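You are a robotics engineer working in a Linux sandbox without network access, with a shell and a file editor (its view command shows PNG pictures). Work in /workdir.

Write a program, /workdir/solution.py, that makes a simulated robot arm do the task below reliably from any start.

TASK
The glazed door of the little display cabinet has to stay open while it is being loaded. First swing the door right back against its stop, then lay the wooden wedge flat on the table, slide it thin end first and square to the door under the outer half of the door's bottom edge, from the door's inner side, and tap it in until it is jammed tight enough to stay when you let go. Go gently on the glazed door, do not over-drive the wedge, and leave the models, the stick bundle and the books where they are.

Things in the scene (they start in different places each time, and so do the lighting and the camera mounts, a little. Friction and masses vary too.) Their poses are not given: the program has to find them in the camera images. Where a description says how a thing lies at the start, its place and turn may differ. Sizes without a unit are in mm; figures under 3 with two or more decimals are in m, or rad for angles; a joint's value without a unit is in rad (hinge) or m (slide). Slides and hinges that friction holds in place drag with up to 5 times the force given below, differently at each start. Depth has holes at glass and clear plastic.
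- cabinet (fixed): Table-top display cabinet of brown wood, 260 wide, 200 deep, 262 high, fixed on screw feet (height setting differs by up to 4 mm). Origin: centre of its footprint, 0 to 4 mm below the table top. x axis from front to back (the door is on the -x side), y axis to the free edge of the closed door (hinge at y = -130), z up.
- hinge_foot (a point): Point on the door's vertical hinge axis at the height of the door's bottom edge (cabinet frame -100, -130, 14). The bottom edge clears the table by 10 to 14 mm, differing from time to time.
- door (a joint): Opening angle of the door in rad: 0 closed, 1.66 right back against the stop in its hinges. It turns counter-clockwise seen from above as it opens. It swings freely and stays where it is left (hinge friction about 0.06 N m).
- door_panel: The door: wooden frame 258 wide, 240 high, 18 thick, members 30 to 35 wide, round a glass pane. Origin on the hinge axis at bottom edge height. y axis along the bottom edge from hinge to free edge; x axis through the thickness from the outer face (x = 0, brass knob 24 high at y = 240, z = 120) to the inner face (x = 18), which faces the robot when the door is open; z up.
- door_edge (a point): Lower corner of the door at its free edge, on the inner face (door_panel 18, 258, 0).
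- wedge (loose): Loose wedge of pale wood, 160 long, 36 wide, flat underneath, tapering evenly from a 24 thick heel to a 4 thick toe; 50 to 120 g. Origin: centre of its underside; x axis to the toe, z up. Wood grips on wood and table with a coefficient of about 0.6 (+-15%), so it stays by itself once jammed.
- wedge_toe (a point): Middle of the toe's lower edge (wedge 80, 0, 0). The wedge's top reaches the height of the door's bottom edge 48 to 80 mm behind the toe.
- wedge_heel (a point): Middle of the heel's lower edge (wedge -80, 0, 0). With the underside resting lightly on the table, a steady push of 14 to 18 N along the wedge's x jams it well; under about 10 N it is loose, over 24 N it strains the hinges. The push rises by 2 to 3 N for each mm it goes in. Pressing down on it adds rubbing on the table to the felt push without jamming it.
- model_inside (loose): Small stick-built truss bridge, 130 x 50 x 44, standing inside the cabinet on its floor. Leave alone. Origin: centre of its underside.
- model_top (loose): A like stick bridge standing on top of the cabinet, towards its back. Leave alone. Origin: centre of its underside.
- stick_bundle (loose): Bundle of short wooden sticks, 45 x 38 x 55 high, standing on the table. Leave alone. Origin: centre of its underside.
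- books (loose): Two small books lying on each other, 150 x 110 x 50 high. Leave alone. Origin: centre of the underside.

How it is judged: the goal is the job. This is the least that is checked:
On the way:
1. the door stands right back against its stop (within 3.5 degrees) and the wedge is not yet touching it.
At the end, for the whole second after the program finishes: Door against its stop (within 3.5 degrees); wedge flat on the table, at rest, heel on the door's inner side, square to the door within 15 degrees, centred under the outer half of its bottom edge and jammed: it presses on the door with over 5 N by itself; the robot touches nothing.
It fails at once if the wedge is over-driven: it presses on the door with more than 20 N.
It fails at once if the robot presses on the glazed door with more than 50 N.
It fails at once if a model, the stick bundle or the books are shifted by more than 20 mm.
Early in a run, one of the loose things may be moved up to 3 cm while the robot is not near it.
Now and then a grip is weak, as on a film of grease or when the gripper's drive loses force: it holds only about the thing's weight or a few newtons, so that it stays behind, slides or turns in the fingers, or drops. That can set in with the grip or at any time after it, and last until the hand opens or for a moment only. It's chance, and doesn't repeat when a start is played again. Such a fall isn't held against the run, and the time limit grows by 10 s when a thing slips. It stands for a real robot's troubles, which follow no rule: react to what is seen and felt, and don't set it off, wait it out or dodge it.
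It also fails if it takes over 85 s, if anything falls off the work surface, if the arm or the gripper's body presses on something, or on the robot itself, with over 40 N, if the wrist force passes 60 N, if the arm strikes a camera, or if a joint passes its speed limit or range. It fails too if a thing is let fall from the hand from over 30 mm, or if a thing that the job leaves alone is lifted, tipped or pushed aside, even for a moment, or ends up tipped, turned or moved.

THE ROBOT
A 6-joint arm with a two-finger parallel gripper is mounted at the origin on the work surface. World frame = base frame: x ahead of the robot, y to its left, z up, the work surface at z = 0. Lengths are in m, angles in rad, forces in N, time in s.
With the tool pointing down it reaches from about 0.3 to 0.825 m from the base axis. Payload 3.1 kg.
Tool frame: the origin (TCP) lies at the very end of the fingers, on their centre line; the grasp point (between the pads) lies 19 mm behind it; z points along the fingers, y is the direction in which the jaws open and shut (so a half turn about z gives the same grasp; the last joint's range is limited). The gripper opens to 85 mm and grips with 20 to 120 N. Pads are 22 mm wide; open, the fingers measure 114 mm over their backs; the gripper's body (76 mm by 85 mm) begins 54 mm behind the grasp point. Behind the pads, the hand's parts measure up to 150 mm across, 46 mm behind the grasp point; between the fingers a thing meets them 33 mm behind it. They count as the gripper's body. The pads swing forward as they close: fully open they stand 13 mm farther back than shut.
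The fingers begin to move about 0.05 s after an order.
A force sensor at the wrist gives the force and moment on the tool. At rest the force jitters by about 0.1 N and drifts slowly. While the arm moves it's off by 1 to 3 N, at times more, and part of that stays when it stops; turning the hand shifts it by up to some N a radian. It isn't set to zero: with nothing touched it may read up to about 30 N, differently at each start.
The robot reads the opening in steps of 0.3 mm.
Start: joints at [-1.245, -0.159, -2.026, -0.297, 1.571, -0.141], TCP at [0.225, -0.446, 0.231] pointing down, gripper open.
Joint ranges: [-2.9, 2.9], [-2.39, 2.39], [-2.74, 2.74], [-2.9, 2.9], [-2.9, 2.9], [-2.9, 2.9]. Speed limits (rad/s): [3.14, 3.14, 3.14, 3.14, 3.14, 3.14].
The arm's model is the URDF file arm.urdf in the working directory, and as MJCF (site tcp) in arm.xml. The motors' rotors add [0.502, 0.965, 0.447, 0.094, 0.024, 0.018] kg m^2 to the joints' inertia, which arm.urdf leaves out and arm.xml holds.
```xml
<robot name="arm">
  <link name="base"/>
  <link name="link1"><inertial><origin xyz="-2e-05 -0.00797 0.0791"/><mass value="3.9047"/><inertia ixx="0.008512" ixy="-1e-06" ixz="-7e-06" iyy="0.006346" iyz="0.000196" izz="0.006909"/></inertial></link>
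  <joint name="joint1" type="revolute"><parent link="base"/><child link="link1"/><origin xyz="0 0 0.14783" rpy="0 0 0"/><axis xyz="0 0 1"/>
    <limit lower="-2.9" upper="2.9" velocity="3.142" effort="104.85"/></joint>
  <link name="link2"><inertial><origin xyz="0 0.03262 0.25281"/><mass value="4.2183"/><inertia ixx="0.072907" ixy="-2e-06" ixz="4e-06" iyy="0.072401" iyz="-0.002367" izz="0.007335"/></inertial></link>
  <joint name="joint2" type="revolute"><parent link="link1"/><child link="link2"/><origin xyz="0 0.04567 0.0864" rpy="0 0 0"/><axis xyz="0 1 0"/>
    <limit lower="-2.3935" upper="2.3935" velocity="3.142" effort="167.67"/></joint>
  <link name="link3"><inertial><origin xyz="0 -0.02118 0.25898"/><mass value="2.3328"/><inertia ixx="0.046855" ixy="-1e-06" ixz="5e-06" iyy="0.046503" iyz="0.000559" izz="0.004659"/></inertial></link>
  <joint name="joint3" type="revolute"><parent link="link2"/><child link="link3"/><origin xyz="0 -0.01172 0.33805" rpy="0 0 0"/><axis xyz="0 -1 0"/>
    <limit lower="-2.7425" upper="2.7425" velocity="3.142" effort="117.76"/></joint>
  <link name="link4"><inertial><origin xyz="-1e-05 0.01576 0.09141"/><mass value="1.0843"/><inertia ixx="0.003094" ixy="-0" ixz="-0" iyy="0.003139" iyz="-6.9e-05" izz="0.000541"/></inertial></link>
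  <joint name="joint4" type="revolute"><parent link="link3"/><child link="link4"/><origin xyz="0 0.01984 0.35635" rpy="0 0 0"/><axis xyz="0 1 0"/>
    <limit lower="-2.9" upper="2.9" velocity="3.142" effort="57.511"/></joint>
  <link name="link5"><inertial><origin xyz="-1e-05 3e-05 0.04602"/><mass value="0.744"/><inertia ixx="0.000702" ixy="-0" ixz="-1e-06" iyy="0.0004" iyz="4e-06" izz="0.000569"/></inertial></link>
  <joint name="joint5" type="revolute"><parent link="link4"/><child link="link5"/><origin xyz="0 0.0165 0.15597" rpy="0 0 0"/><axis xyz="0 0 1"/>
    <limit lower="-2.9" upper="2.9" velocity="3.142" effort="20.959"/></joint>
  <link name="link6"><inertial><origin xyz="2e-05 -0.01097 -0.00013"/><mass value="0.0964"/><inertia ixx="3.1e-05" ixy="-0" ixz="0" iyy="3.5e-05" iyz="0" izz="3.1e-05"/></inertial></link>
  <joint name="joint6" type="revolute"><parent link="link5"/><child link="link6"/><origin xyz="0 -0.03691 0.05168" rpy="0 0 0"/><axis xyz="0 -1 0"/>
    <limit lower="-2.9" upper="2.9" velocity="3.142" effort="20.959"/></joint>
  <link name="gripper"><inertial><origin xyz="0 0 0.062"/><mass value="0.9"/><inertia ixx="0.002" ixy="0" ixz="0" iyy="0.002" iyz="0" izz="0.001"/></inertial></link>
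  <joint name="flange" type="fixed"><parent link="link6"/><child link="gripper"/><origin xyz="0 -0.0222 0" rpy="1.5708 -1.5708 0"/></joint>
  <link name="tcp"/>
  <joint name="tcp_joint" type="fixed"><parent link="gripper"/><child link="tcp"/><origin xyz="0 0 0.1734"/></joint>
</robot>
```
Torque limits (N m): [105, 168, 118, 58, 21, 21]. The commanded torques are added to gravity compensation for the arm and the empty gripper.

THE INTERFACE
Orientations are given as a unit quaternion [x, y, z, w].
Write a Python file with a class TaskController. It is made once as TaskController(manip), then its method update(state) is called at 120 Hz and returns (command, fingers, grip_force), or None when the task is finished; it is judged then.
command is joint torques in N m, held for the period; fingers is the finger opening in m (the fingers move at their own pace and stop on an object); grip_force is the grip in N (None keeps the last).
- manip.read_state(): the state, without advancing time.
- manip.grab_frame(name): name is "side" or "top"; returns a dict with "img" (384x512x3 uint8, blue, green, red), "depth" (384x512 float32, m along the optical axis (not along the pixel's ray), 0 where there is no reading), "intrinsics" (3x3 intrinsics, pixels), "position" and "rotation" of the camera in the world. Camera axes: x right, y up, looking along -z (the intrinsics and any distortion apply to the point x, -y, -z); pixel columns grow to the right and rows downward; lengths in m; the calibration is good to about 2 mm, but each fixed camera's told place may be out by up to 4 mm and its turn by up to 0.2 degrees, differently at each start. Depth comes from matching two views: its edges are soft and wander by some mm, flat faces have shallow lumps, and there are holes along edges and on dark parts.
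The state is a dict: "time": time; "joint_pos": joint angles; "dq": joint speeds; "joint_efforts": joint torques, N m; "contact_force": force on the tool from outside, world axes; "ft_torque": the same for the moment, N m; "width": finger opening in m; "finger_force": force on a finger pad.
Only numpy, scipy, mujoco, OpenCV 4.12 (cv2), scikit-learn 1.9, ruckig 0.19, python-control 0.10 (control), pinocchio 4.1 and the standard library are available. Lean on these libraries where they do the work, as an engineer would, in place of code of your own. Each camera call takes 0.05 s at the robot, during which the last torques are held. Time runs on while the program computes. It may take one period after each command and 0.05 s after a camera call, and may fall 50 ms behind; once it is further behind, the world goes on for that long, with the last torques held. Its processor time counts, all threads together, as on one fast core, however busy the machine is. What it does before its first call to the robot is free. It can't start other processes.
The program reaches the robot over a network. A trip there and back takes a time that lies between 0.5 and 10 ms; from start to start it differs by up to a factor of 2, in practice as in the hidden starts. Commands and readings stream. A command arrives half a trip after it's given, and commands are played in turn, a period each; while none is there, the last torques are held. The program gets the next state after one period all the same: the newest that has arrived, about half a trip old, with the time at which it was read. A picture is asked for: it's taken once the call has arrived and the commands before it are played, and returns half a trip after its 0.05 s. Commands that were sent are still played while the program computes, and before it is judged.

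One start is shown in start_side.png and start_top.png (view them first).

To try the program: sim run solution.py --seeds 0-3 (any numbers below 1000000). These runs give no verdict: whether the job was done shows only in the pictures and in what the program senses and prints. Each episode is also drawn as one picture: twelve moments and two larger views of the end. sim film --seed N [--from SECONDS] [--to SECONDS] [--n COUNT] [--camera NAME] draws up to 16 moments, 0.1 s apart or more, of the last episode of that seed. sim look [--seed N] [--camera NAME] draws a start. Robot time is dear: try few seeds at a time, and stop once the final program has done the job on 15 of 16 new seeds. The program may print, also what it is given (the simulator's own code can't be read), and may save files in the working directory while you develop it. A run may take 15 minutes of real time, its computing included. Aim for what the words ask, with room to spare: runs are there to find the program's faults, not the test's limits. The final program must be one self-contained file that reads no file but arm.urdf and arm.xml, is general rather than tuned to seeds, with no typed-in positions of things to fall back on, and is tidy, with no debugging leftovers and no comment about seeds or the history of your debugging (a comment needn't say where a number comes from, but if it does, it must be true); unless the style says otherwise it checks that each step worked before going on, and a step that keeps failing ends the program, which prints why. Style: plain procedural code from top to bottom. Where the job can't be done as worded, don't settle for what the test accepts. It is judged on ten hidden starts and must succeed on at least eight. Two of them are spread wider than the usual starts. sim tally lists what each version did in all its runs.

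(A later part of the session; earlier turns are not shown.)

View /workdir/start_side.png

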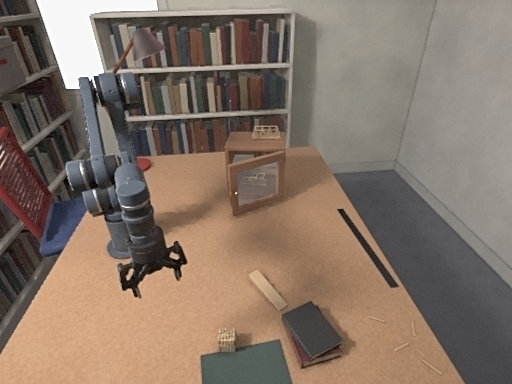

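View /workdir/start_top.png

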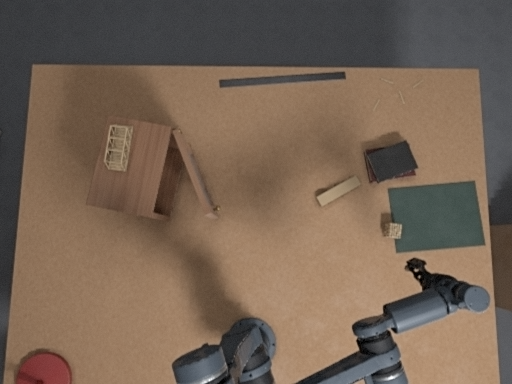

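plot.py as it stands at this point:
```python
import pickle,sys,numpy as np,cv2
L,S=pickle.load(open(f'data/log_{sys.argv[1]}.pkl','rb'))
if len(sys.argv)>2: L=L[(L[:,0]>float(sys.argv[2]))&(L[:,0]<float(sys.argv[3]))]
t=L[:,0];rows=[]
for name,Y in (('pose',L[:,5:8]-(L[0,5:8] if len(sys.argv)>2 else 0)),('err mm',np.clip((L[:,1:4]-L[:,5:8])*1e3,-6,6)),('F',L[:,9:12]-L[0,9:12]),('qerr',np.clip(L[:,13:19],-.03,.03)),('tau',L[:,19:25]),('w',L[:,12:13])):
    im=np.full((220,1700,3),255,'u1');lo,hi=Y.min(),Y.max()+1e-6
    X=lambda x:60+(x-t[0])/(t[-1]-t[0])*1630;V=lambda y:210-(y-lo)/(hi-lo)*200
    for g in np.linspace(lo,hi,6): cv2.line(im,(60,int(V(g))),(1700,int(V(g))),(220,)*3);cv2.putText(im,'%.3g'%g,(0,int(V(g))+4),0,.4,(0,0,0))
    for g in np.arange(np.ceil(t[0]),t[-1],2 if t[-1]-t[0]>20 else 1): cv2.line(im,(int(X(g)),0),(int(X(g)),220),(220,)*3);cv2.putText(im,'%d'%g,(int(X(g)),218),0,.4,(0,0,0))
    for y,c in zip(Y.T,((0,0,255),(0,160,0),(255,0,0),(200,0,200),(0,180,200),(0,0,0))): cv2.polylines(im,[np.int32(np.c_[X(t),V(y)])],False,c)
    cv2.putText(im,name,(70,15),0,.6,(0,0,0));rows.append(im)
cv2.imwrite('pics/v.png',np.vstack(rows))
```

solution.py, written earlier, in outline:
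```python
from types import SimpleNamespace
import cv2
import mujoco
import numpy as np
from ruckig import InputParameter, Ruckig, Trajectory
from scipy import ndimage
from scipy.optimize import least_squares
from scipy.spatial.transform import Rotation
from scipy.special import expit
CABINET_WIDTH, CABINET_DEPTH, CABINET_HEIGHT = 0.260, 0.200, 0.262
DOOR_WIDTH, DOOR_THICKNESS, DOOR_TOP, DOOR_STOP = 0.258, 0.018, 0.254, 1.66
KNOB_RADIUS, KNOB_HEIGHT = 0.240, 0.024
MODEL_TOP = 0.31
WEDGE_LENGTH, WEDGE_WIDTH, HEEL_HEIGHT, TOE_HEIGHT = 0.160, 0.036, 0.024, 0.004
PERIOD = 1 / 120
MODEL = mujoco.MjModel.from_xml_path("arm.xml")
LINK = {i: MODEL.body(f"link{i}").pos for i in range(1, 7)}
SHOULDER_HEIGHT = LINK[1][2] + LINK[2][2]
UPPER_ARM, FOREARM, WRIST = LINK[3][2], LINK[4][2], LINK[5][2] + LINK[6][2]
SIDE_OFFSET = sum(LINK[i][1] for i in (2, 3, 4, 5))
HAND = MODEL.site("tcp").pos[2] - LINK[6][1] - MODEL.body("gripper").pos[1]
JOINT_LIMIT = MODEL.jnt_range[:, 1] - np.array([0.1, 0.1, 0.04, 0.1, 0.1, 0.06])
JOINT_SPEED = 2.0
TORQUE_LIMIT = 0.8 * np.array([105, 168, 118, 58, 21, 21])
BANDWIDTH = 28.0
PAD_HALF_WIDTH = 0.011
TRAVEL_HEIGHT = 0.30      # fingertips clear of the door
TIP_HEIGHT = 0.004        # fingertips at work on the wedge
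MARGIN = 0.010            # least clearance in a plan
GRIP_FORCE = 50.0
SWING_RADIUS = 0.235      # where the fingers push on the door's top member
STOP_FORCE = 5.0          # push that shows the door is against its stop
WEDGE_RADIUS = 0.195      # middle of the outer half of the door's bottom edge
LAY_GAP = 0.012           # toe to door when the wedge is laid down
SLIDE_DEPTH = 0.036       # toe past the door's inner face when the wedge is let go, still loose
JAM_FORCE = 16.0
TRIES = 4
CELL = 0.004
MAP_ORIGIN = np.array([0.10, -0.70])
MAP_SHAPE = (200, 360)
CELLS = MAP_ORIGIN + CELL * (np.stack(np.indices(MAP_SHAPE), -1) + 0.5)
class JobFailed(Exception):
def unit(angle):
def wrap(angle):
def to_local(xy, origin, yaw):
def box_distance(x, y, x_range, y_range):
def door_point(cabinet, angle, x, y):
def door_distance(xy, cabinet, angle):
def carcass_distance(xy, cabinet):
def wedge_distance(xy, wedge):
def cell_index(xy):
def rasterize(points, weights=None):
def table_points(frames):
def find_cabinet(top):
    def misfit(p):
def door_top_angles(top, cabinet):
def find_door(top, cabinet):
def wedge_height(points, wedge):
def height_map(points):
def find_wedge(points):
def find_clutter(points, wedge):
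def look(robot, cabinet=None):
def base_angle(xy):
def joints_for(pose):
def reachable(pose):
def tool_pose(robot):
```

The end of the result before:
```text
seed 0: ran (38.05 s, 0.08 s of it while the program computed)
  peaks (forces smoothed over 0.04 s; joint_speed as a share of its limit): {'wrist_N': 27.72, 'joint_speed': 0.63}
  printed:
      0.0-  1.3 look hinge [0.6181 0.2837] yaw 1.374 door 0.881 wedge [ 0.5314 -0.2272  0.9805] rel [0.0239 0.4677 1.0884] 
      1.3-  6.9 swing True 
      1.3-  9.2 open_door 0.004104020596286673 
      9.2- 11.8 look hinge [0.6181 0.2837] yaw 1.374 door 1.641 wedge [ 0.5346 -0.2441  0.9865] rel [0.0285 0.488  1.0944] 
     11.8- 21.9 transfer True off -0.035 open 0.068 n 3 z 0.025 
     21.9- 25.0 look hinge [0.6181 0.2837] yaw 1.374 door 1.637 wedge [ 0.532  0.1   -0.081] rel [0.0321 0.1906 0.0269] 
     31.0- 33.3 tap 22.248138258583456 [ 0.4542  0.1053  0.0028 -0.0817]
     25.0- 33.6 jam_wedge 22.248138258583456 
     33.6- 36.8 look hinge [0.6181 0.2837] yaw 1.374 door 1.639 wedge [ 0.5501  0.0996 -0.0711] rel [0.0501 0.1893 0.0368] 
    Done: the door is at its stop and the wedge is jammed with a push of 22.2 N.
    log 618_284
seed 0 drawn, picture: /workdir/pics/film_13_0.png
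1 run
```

```bash
cd /workdir; python3 plot.py 618_284; cp pics/v.png pics/v2.png; python3 plot.py 618_284 27 35
```

View /workdir/pics/film_13_0.png

View /workdir/pics/v2.png

View /workdir/pics/v.png

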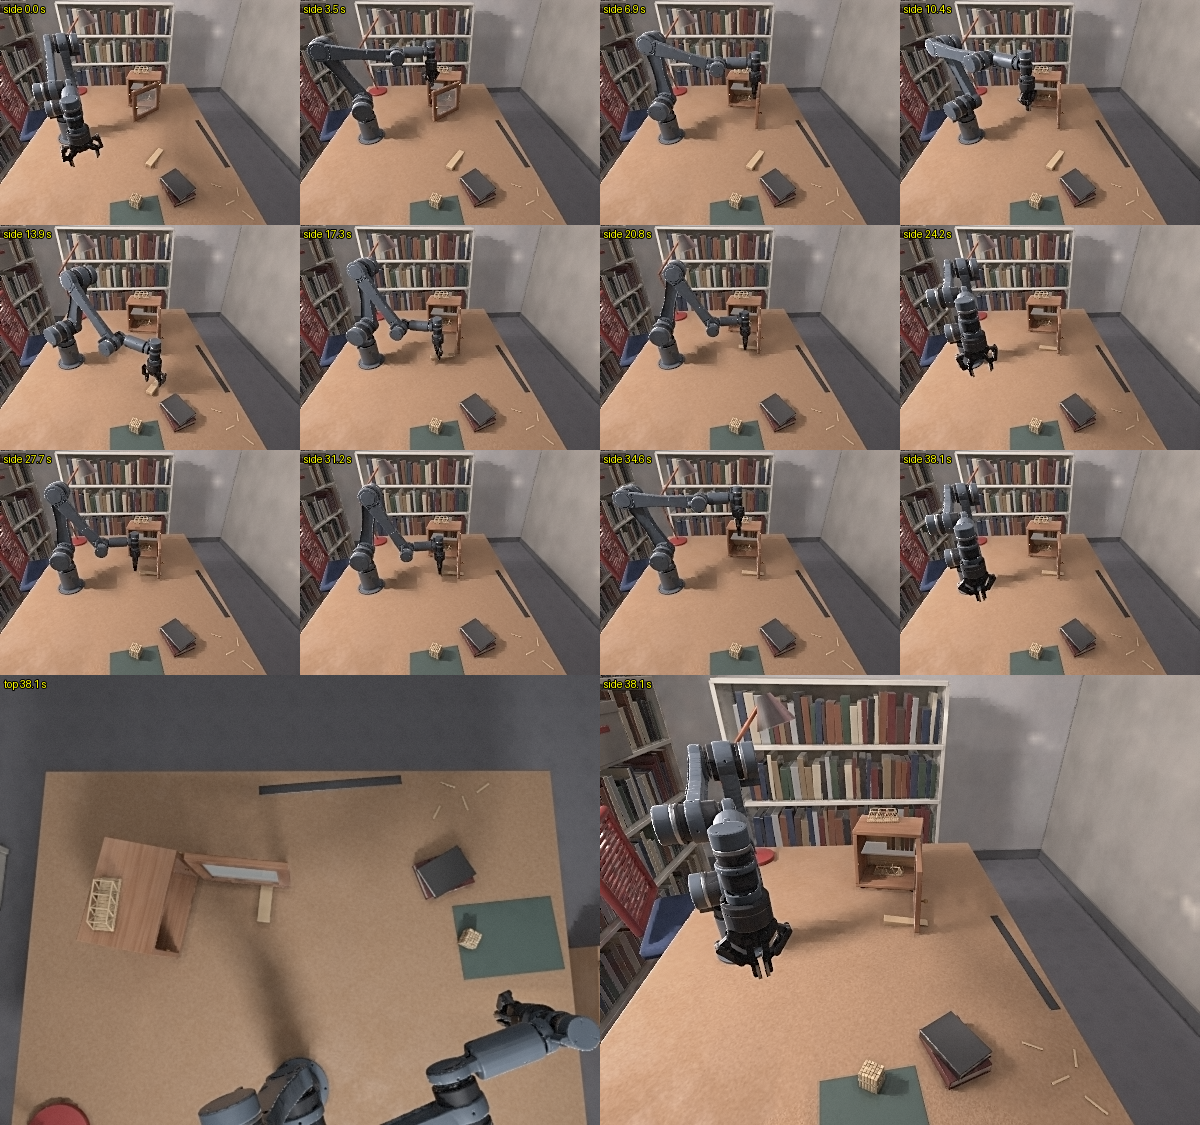

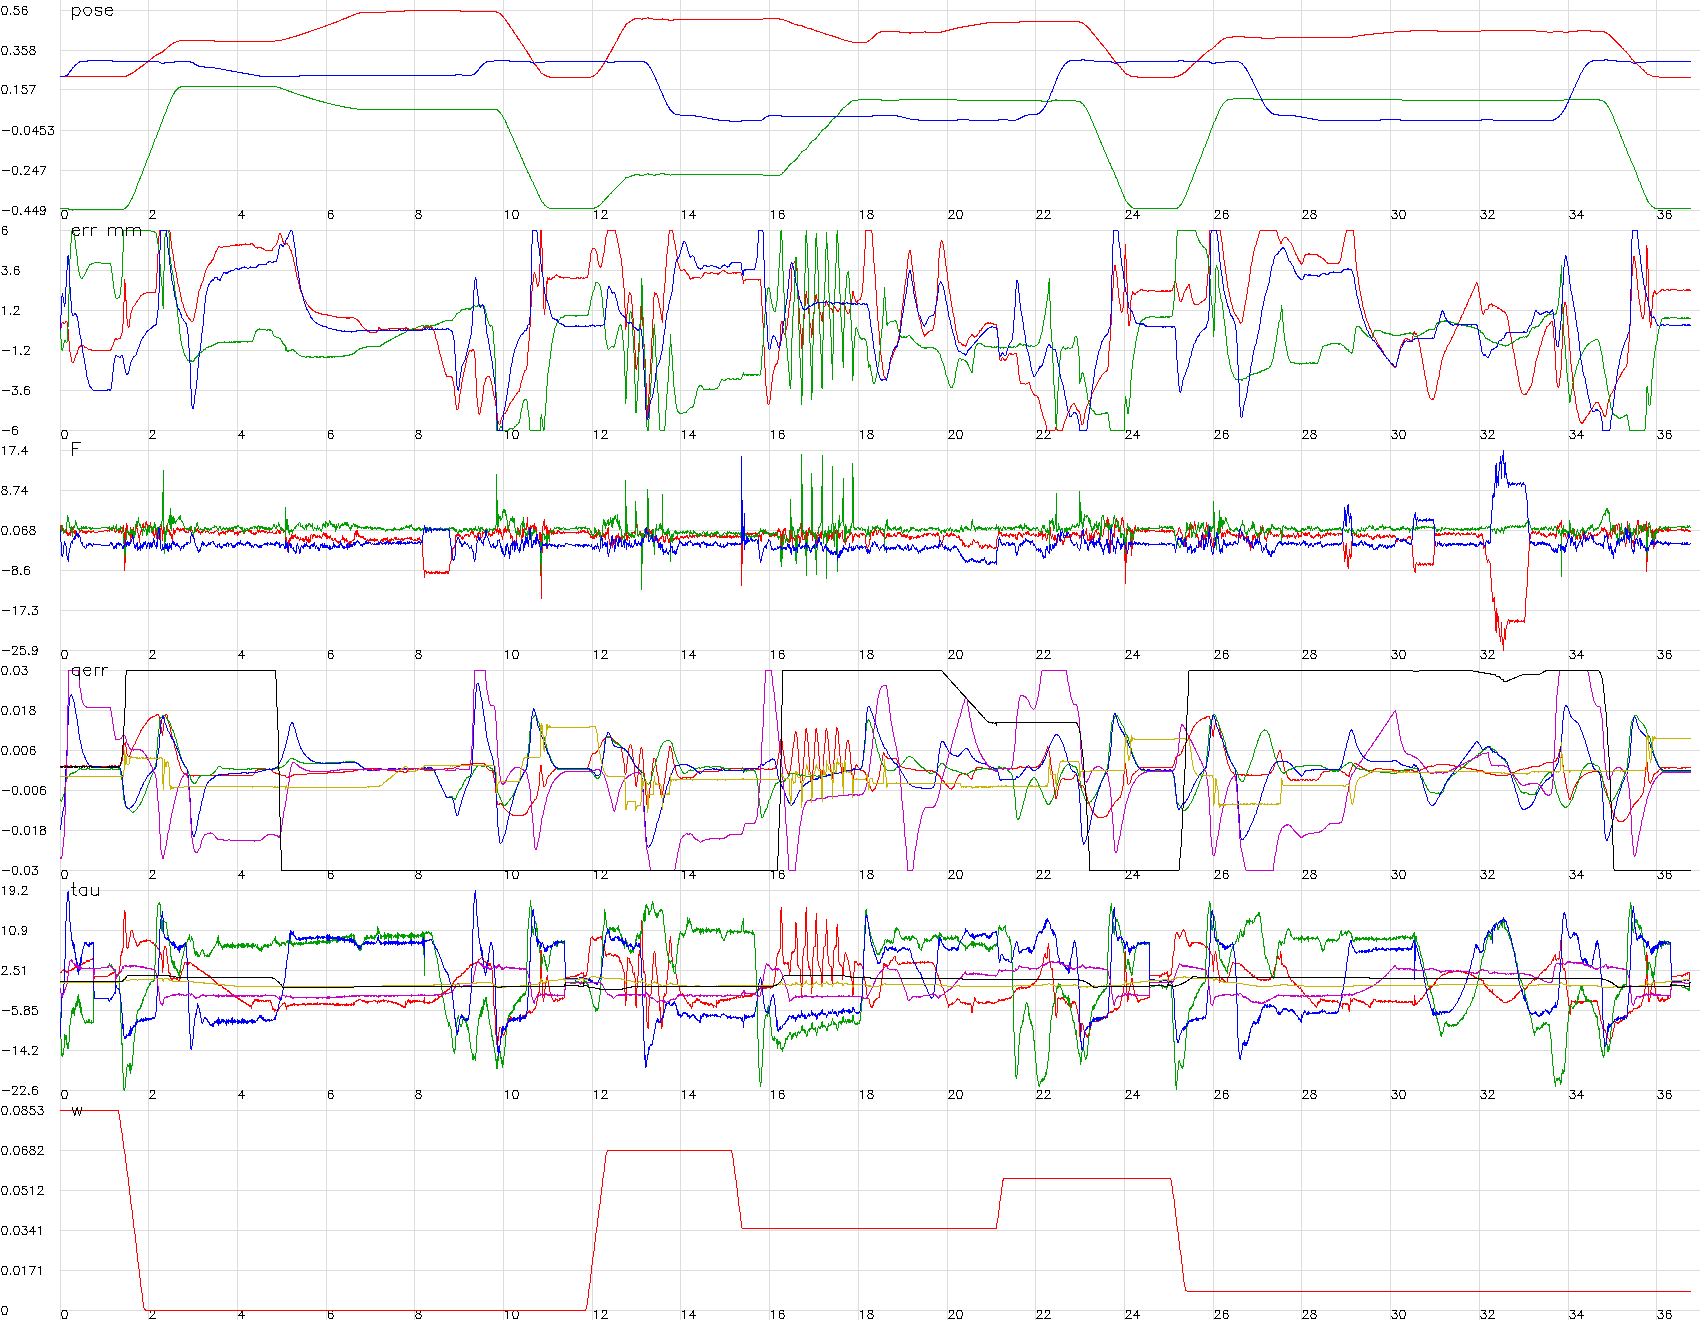

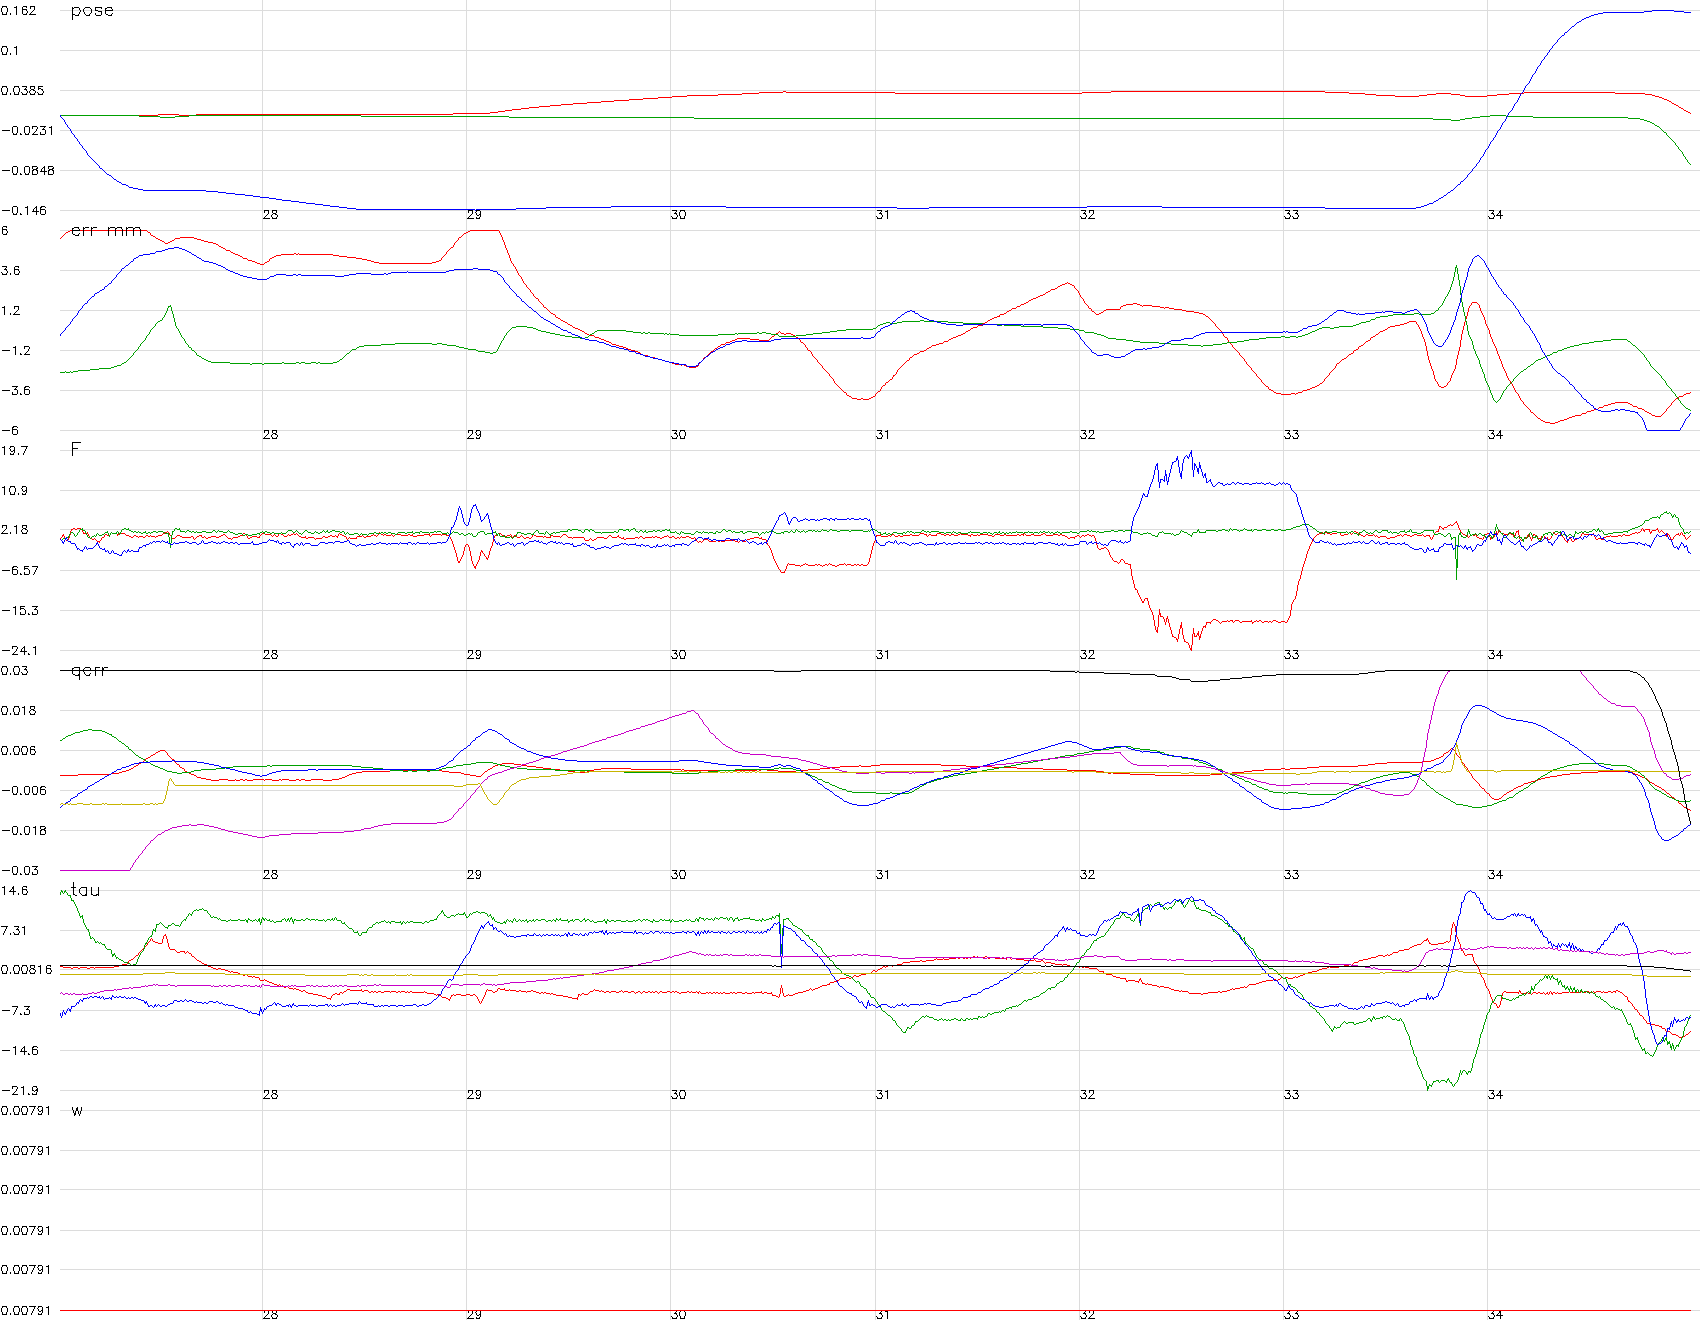

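```bash
cd /workdir; python3 plot.py 618_284 15.8 18.2; cat > ident.py <<'E'
import pickle,sys
from solution import *
from scipy.signal import savgol_filter as sg
np.set_printoptions(precision=3,suppress=True,linewidth=150)
L,S=pickle.load(open(f'data/log_{sys.argv[1]}.pkl','rb'))
print(np.unique(np.diff(L[:,0]).round(4),return_counts=True))
q=joints_for(L[:,1:5])-L[:,13:19];tau=L[:,19:25]
dq=sg(q,15,3,1,PERIOD,axis=0);dd=sg(q,15,3,2,PERIOD,axis=0);tau=sg(tau,15,2,axis=0)
d=mujoco.MjData(MODEL);MODEL.opt.disableflags|=mujoco.mjtDisableBit.mjDSBL_CONSTRAINT
I=[];G=[];Ms=[]
for a,b,c in zip(q,dq,dd):
    d.qpos[:]=a;d.qvel[:]=0;d.qacc[:]=0;mujoco.mj_inverse(MODEL,d);g=d.qfrc_inverse.copy()
    d.qvel[:]=b;d.qacc[:]=c;mujoco.mj_inverse(MODEL,d);I.append(d.qfrc_inverse-g);G.append(g)
r=tau-np.array(I);G=np.array(G)
for j in range(6):
    m=abs(dq[:,j])>.03
    if m.sum()<50: continue
    s=np.sign(dq[m,j]);A=np.c_[s,dq[m,j],s*abs(G[m,j]),G[m,j],s*0+1];x=np.linalg.lstsq(A,r[m,j],rcond=None)[0]
    print(j+1,m.sum(),'coul,visc,load,grav,bias',x,'res',(r[m,j]-A@x).std().round(2),'G',G[m,j].min().round(1),G[m,j].max().round(1))
for t in (5,17,30):
    d.qpos[:]=q[np.searchsorted(L[:,0],t)];mujoco.mj_forward(MODEL,d);M=np.zeros((6,6))
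    for j in range(6):
        e=np.zeros(6);e[j]=1;mujoco.mj_mulM(MODEL,d,M[j],e)
    print(M)
E
python3 ident.py 618_284
```

View /workdir/pics/v.png

```text
(array([0.008, 0.008, 0.208, 0.217, 0.3  ]), array([2865, 1432,    1,    2,    1]))
1 1628 coul,visc,load,grav,bias [3.256 2.679 0.    0.    0.059] res 1.86 G 0.0 0.0
2 2729 coul,visc,load,grav,bias [5.301 1.902 0.206 0.032 0.386] res 0.57 G -27.1 -1.7
3 2384 coul,visc,load,grav,bias [ 5.217  0.621  0.162 -0.051  1.067] res 0.67 G 10.8 20.3
4 2179 coul,visc,load,grav,bias [-33.186   0.808   8.027  -1.504  -6.948] res 0.28 G -4.5 -4.4
5 472 coul,visc,load,grav,bias [  0.083   0.112  11.552 -16.219  -0.225] res 0.48 G -0.0 0.0
6 1202 coul,visc,load,grav,bias [    0.907     0.338 -2394.602  3803.34      0.002] res 0.02 G -0.0 0.0
[[ 1.13  -0.125 -0.029  0.009  0.05  -0.001]
 [-0.125  2.099 -0.601  0.179 -0.     0.   ]
 [-0.029 -0.601  1.445 -0.269  0.    -0.   ]
 [ 0.009  0.179 -0.269  0.196 -0.     0.   ]
 [ 0.05  -0.     0.    -0.     0.04   0.   ]
 [-0.001  0.    -0.     0.     0.     0.019]]
[[ 1.198 -0.084 -0.075  0.008  0.053 -0.001]
 [-0.084  2.001 -0.503  0.216 -0.     0.   ]
 [-0.075 -0.503  1.348 -0.221  0.    -0.   ]
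 [ 0.008  0.216 -0.221  0.196 -0.     0.   ]
 [ 0.053 -0.     0.    -0.     0.04   0.   ]
 [-0.001  0.    -0.     0.     0.     0.019]]
[[ 1.17  -0.078 -0.078  0.008  0.052 -0.001]
 [-0.078  1.962 -0.468  0.213 -0.     0.   ]
 [-0.078 -0.468  1.318 -0.205  0.     0.   ]
 [ 0.008  0.213 -0.205  0.196 -0.     0.   ]
 [ 0.052 -0.     0.    -0.     0.04   0.   ]
 [-0.001  0.     0.     0.     0.     0.019]]
```

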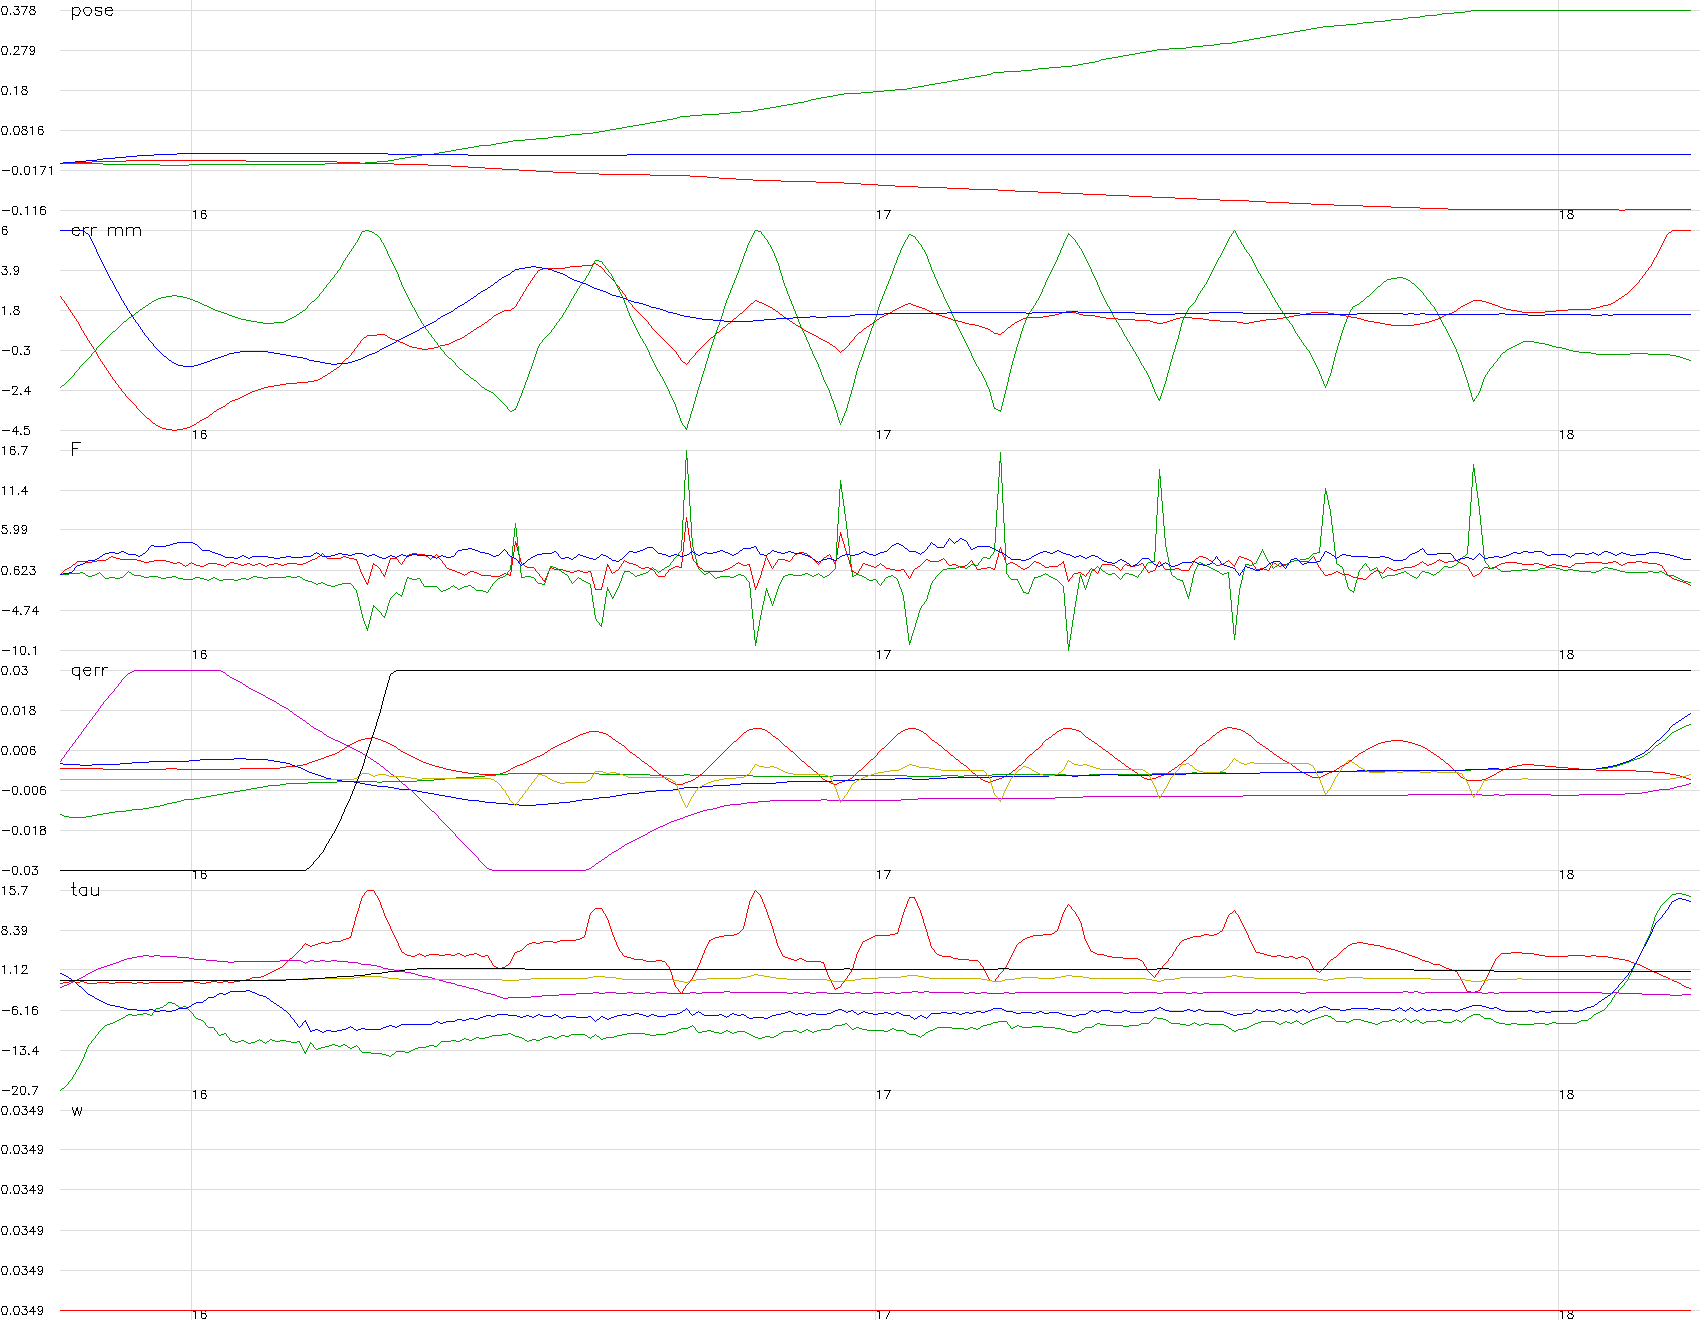

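```bash
cd /workdir; cat > exptail.py <<'E'

import pickle
G={}
def servo(robot, pose):
    q, dq = robot.state["joint_pos"], robot.state["dq"]
    q_ref = joints_for(pose)
    dq_ref = (q_ref - robot.q_ref) / PERIOD
    ddq_ref = np.clip((dq_ref - robot.dq_ref) / PERIOD, -15, 15)
    error = robot.q_ref - q
    robot.integral = np.clip(robot.integral + G['ki'] * PERIOD * error*G['kp'], -0.6*FR, 0.6*FR)
    robot.pose, robot.q_ref, robot.dq_ref = pose, q_ref, dq_ref
    data = robot.data
    data.qpos[:], data.qvel[:] = q, dq_ref
    data.qacc[:] = ddq_ref
    mujoco.mj_inverse(MODEL, data)
    tau=data.qfrc_inverse+G['kp']*error+G['kd']*(dq_ref-dq)+robot.integral+G['ff']*FR*np.tanh(dq_ref/0.004)+VI*dq_ref
    return np.clip(tau, -TORQUE_LIMIT, TORQUE_LIMIT), robot.opening, GRIP_FORCE
FR=np.array([3.3,8.5,7.3,2.5,.8,.9]);VI=np.array([2,1.9,.6,.8,.2,.3])
A=np.array
SETS=[(A([900,2000,1500,300,60,30]),A([50,80,60,10,1.6,.9]),3,.85),
(A([400,3000,2000,450,90,45]),A([25,100,70,12,1.6,.9]),3,.85),
(A([400,4000,3000,600,60,45]),A([50,130,90,14,2.2,1.2]),3,.85),
(A([900,3000,2000,450,40,30]),A([25,70,50,9,1.0,.7]),3,.85),
(A([1500,3000,2000,450,120,30]),A([70,100,70,12,2.4,.9]),6,.85),
(A([200,3000,2000,450,60,30]),A([15,100,70,12,1.6,.9]),3,.85)]
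def job(robot):
    for i,(kp,kd,ki,ff) in enumerate(SETS):
        G.update(kp=kp,kd=kd,ki=ki,ff=ff,i=i)
        a=hand_pose(A([.3,-.4]),.3,-1.);b=hand_pose(A([.45,-.05]),.3,0.3)
        yield from move(robot,a,.6)
        yield from hold(robot,.3)
        yield from move(robot,b,.25)
        yield from hold(robot,.3)
        yield from move(robot,at_height(b,.27),.04)
        yield from hold(robot,.2)
        yield from move(robot,shifted(robot.pose,A([1,0]),.02),.018)
        yield from move(robot,shifted(robot.pose,A([1,0]),-.005),.015)
        yield from hold(robot,.2)
        yield from move(robot,shifted(robot.pose,A([1,0]),.007),.006)
        yield from hold(robot,.2)
_T=TaskController
class TaskController(_T):
    def __init__(s,m): super().__init__(m);s.log=[];s.n=0
    def update(s,st):
        c=super().update(st);r=s.robot
        s.log.append(np.r_[st['time'],r.pose,tool_pose(r),st['contact_force'],st['width'],r.q_ref-st['joint_pos'],np.zeros(6) if c is None else c[0],st['ft_torque'],G['i'],st['joint_pos'],st['dq'],st['joint_efforts']])
        if c is None: pickle.dump((np.array(s.log),[]),open(f'data/log_exp.pkl','wb'))
        return c
E
cat solution.py exptail.py > exp.py; sim run exp.py --seeds 0-0; python3 plot.py exp
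```

View /workdir/pics/v.png

```text
seed 0: ran (49.8 s)
  peaks (forces smoothed over 0.04 s; joint_speed as a share of its limit): {'wrist_N': 8.68, 'joint_speed': 0.45}
seed 0 drawn, picture: /workdir/pics/film_14_0.png
1 run
```

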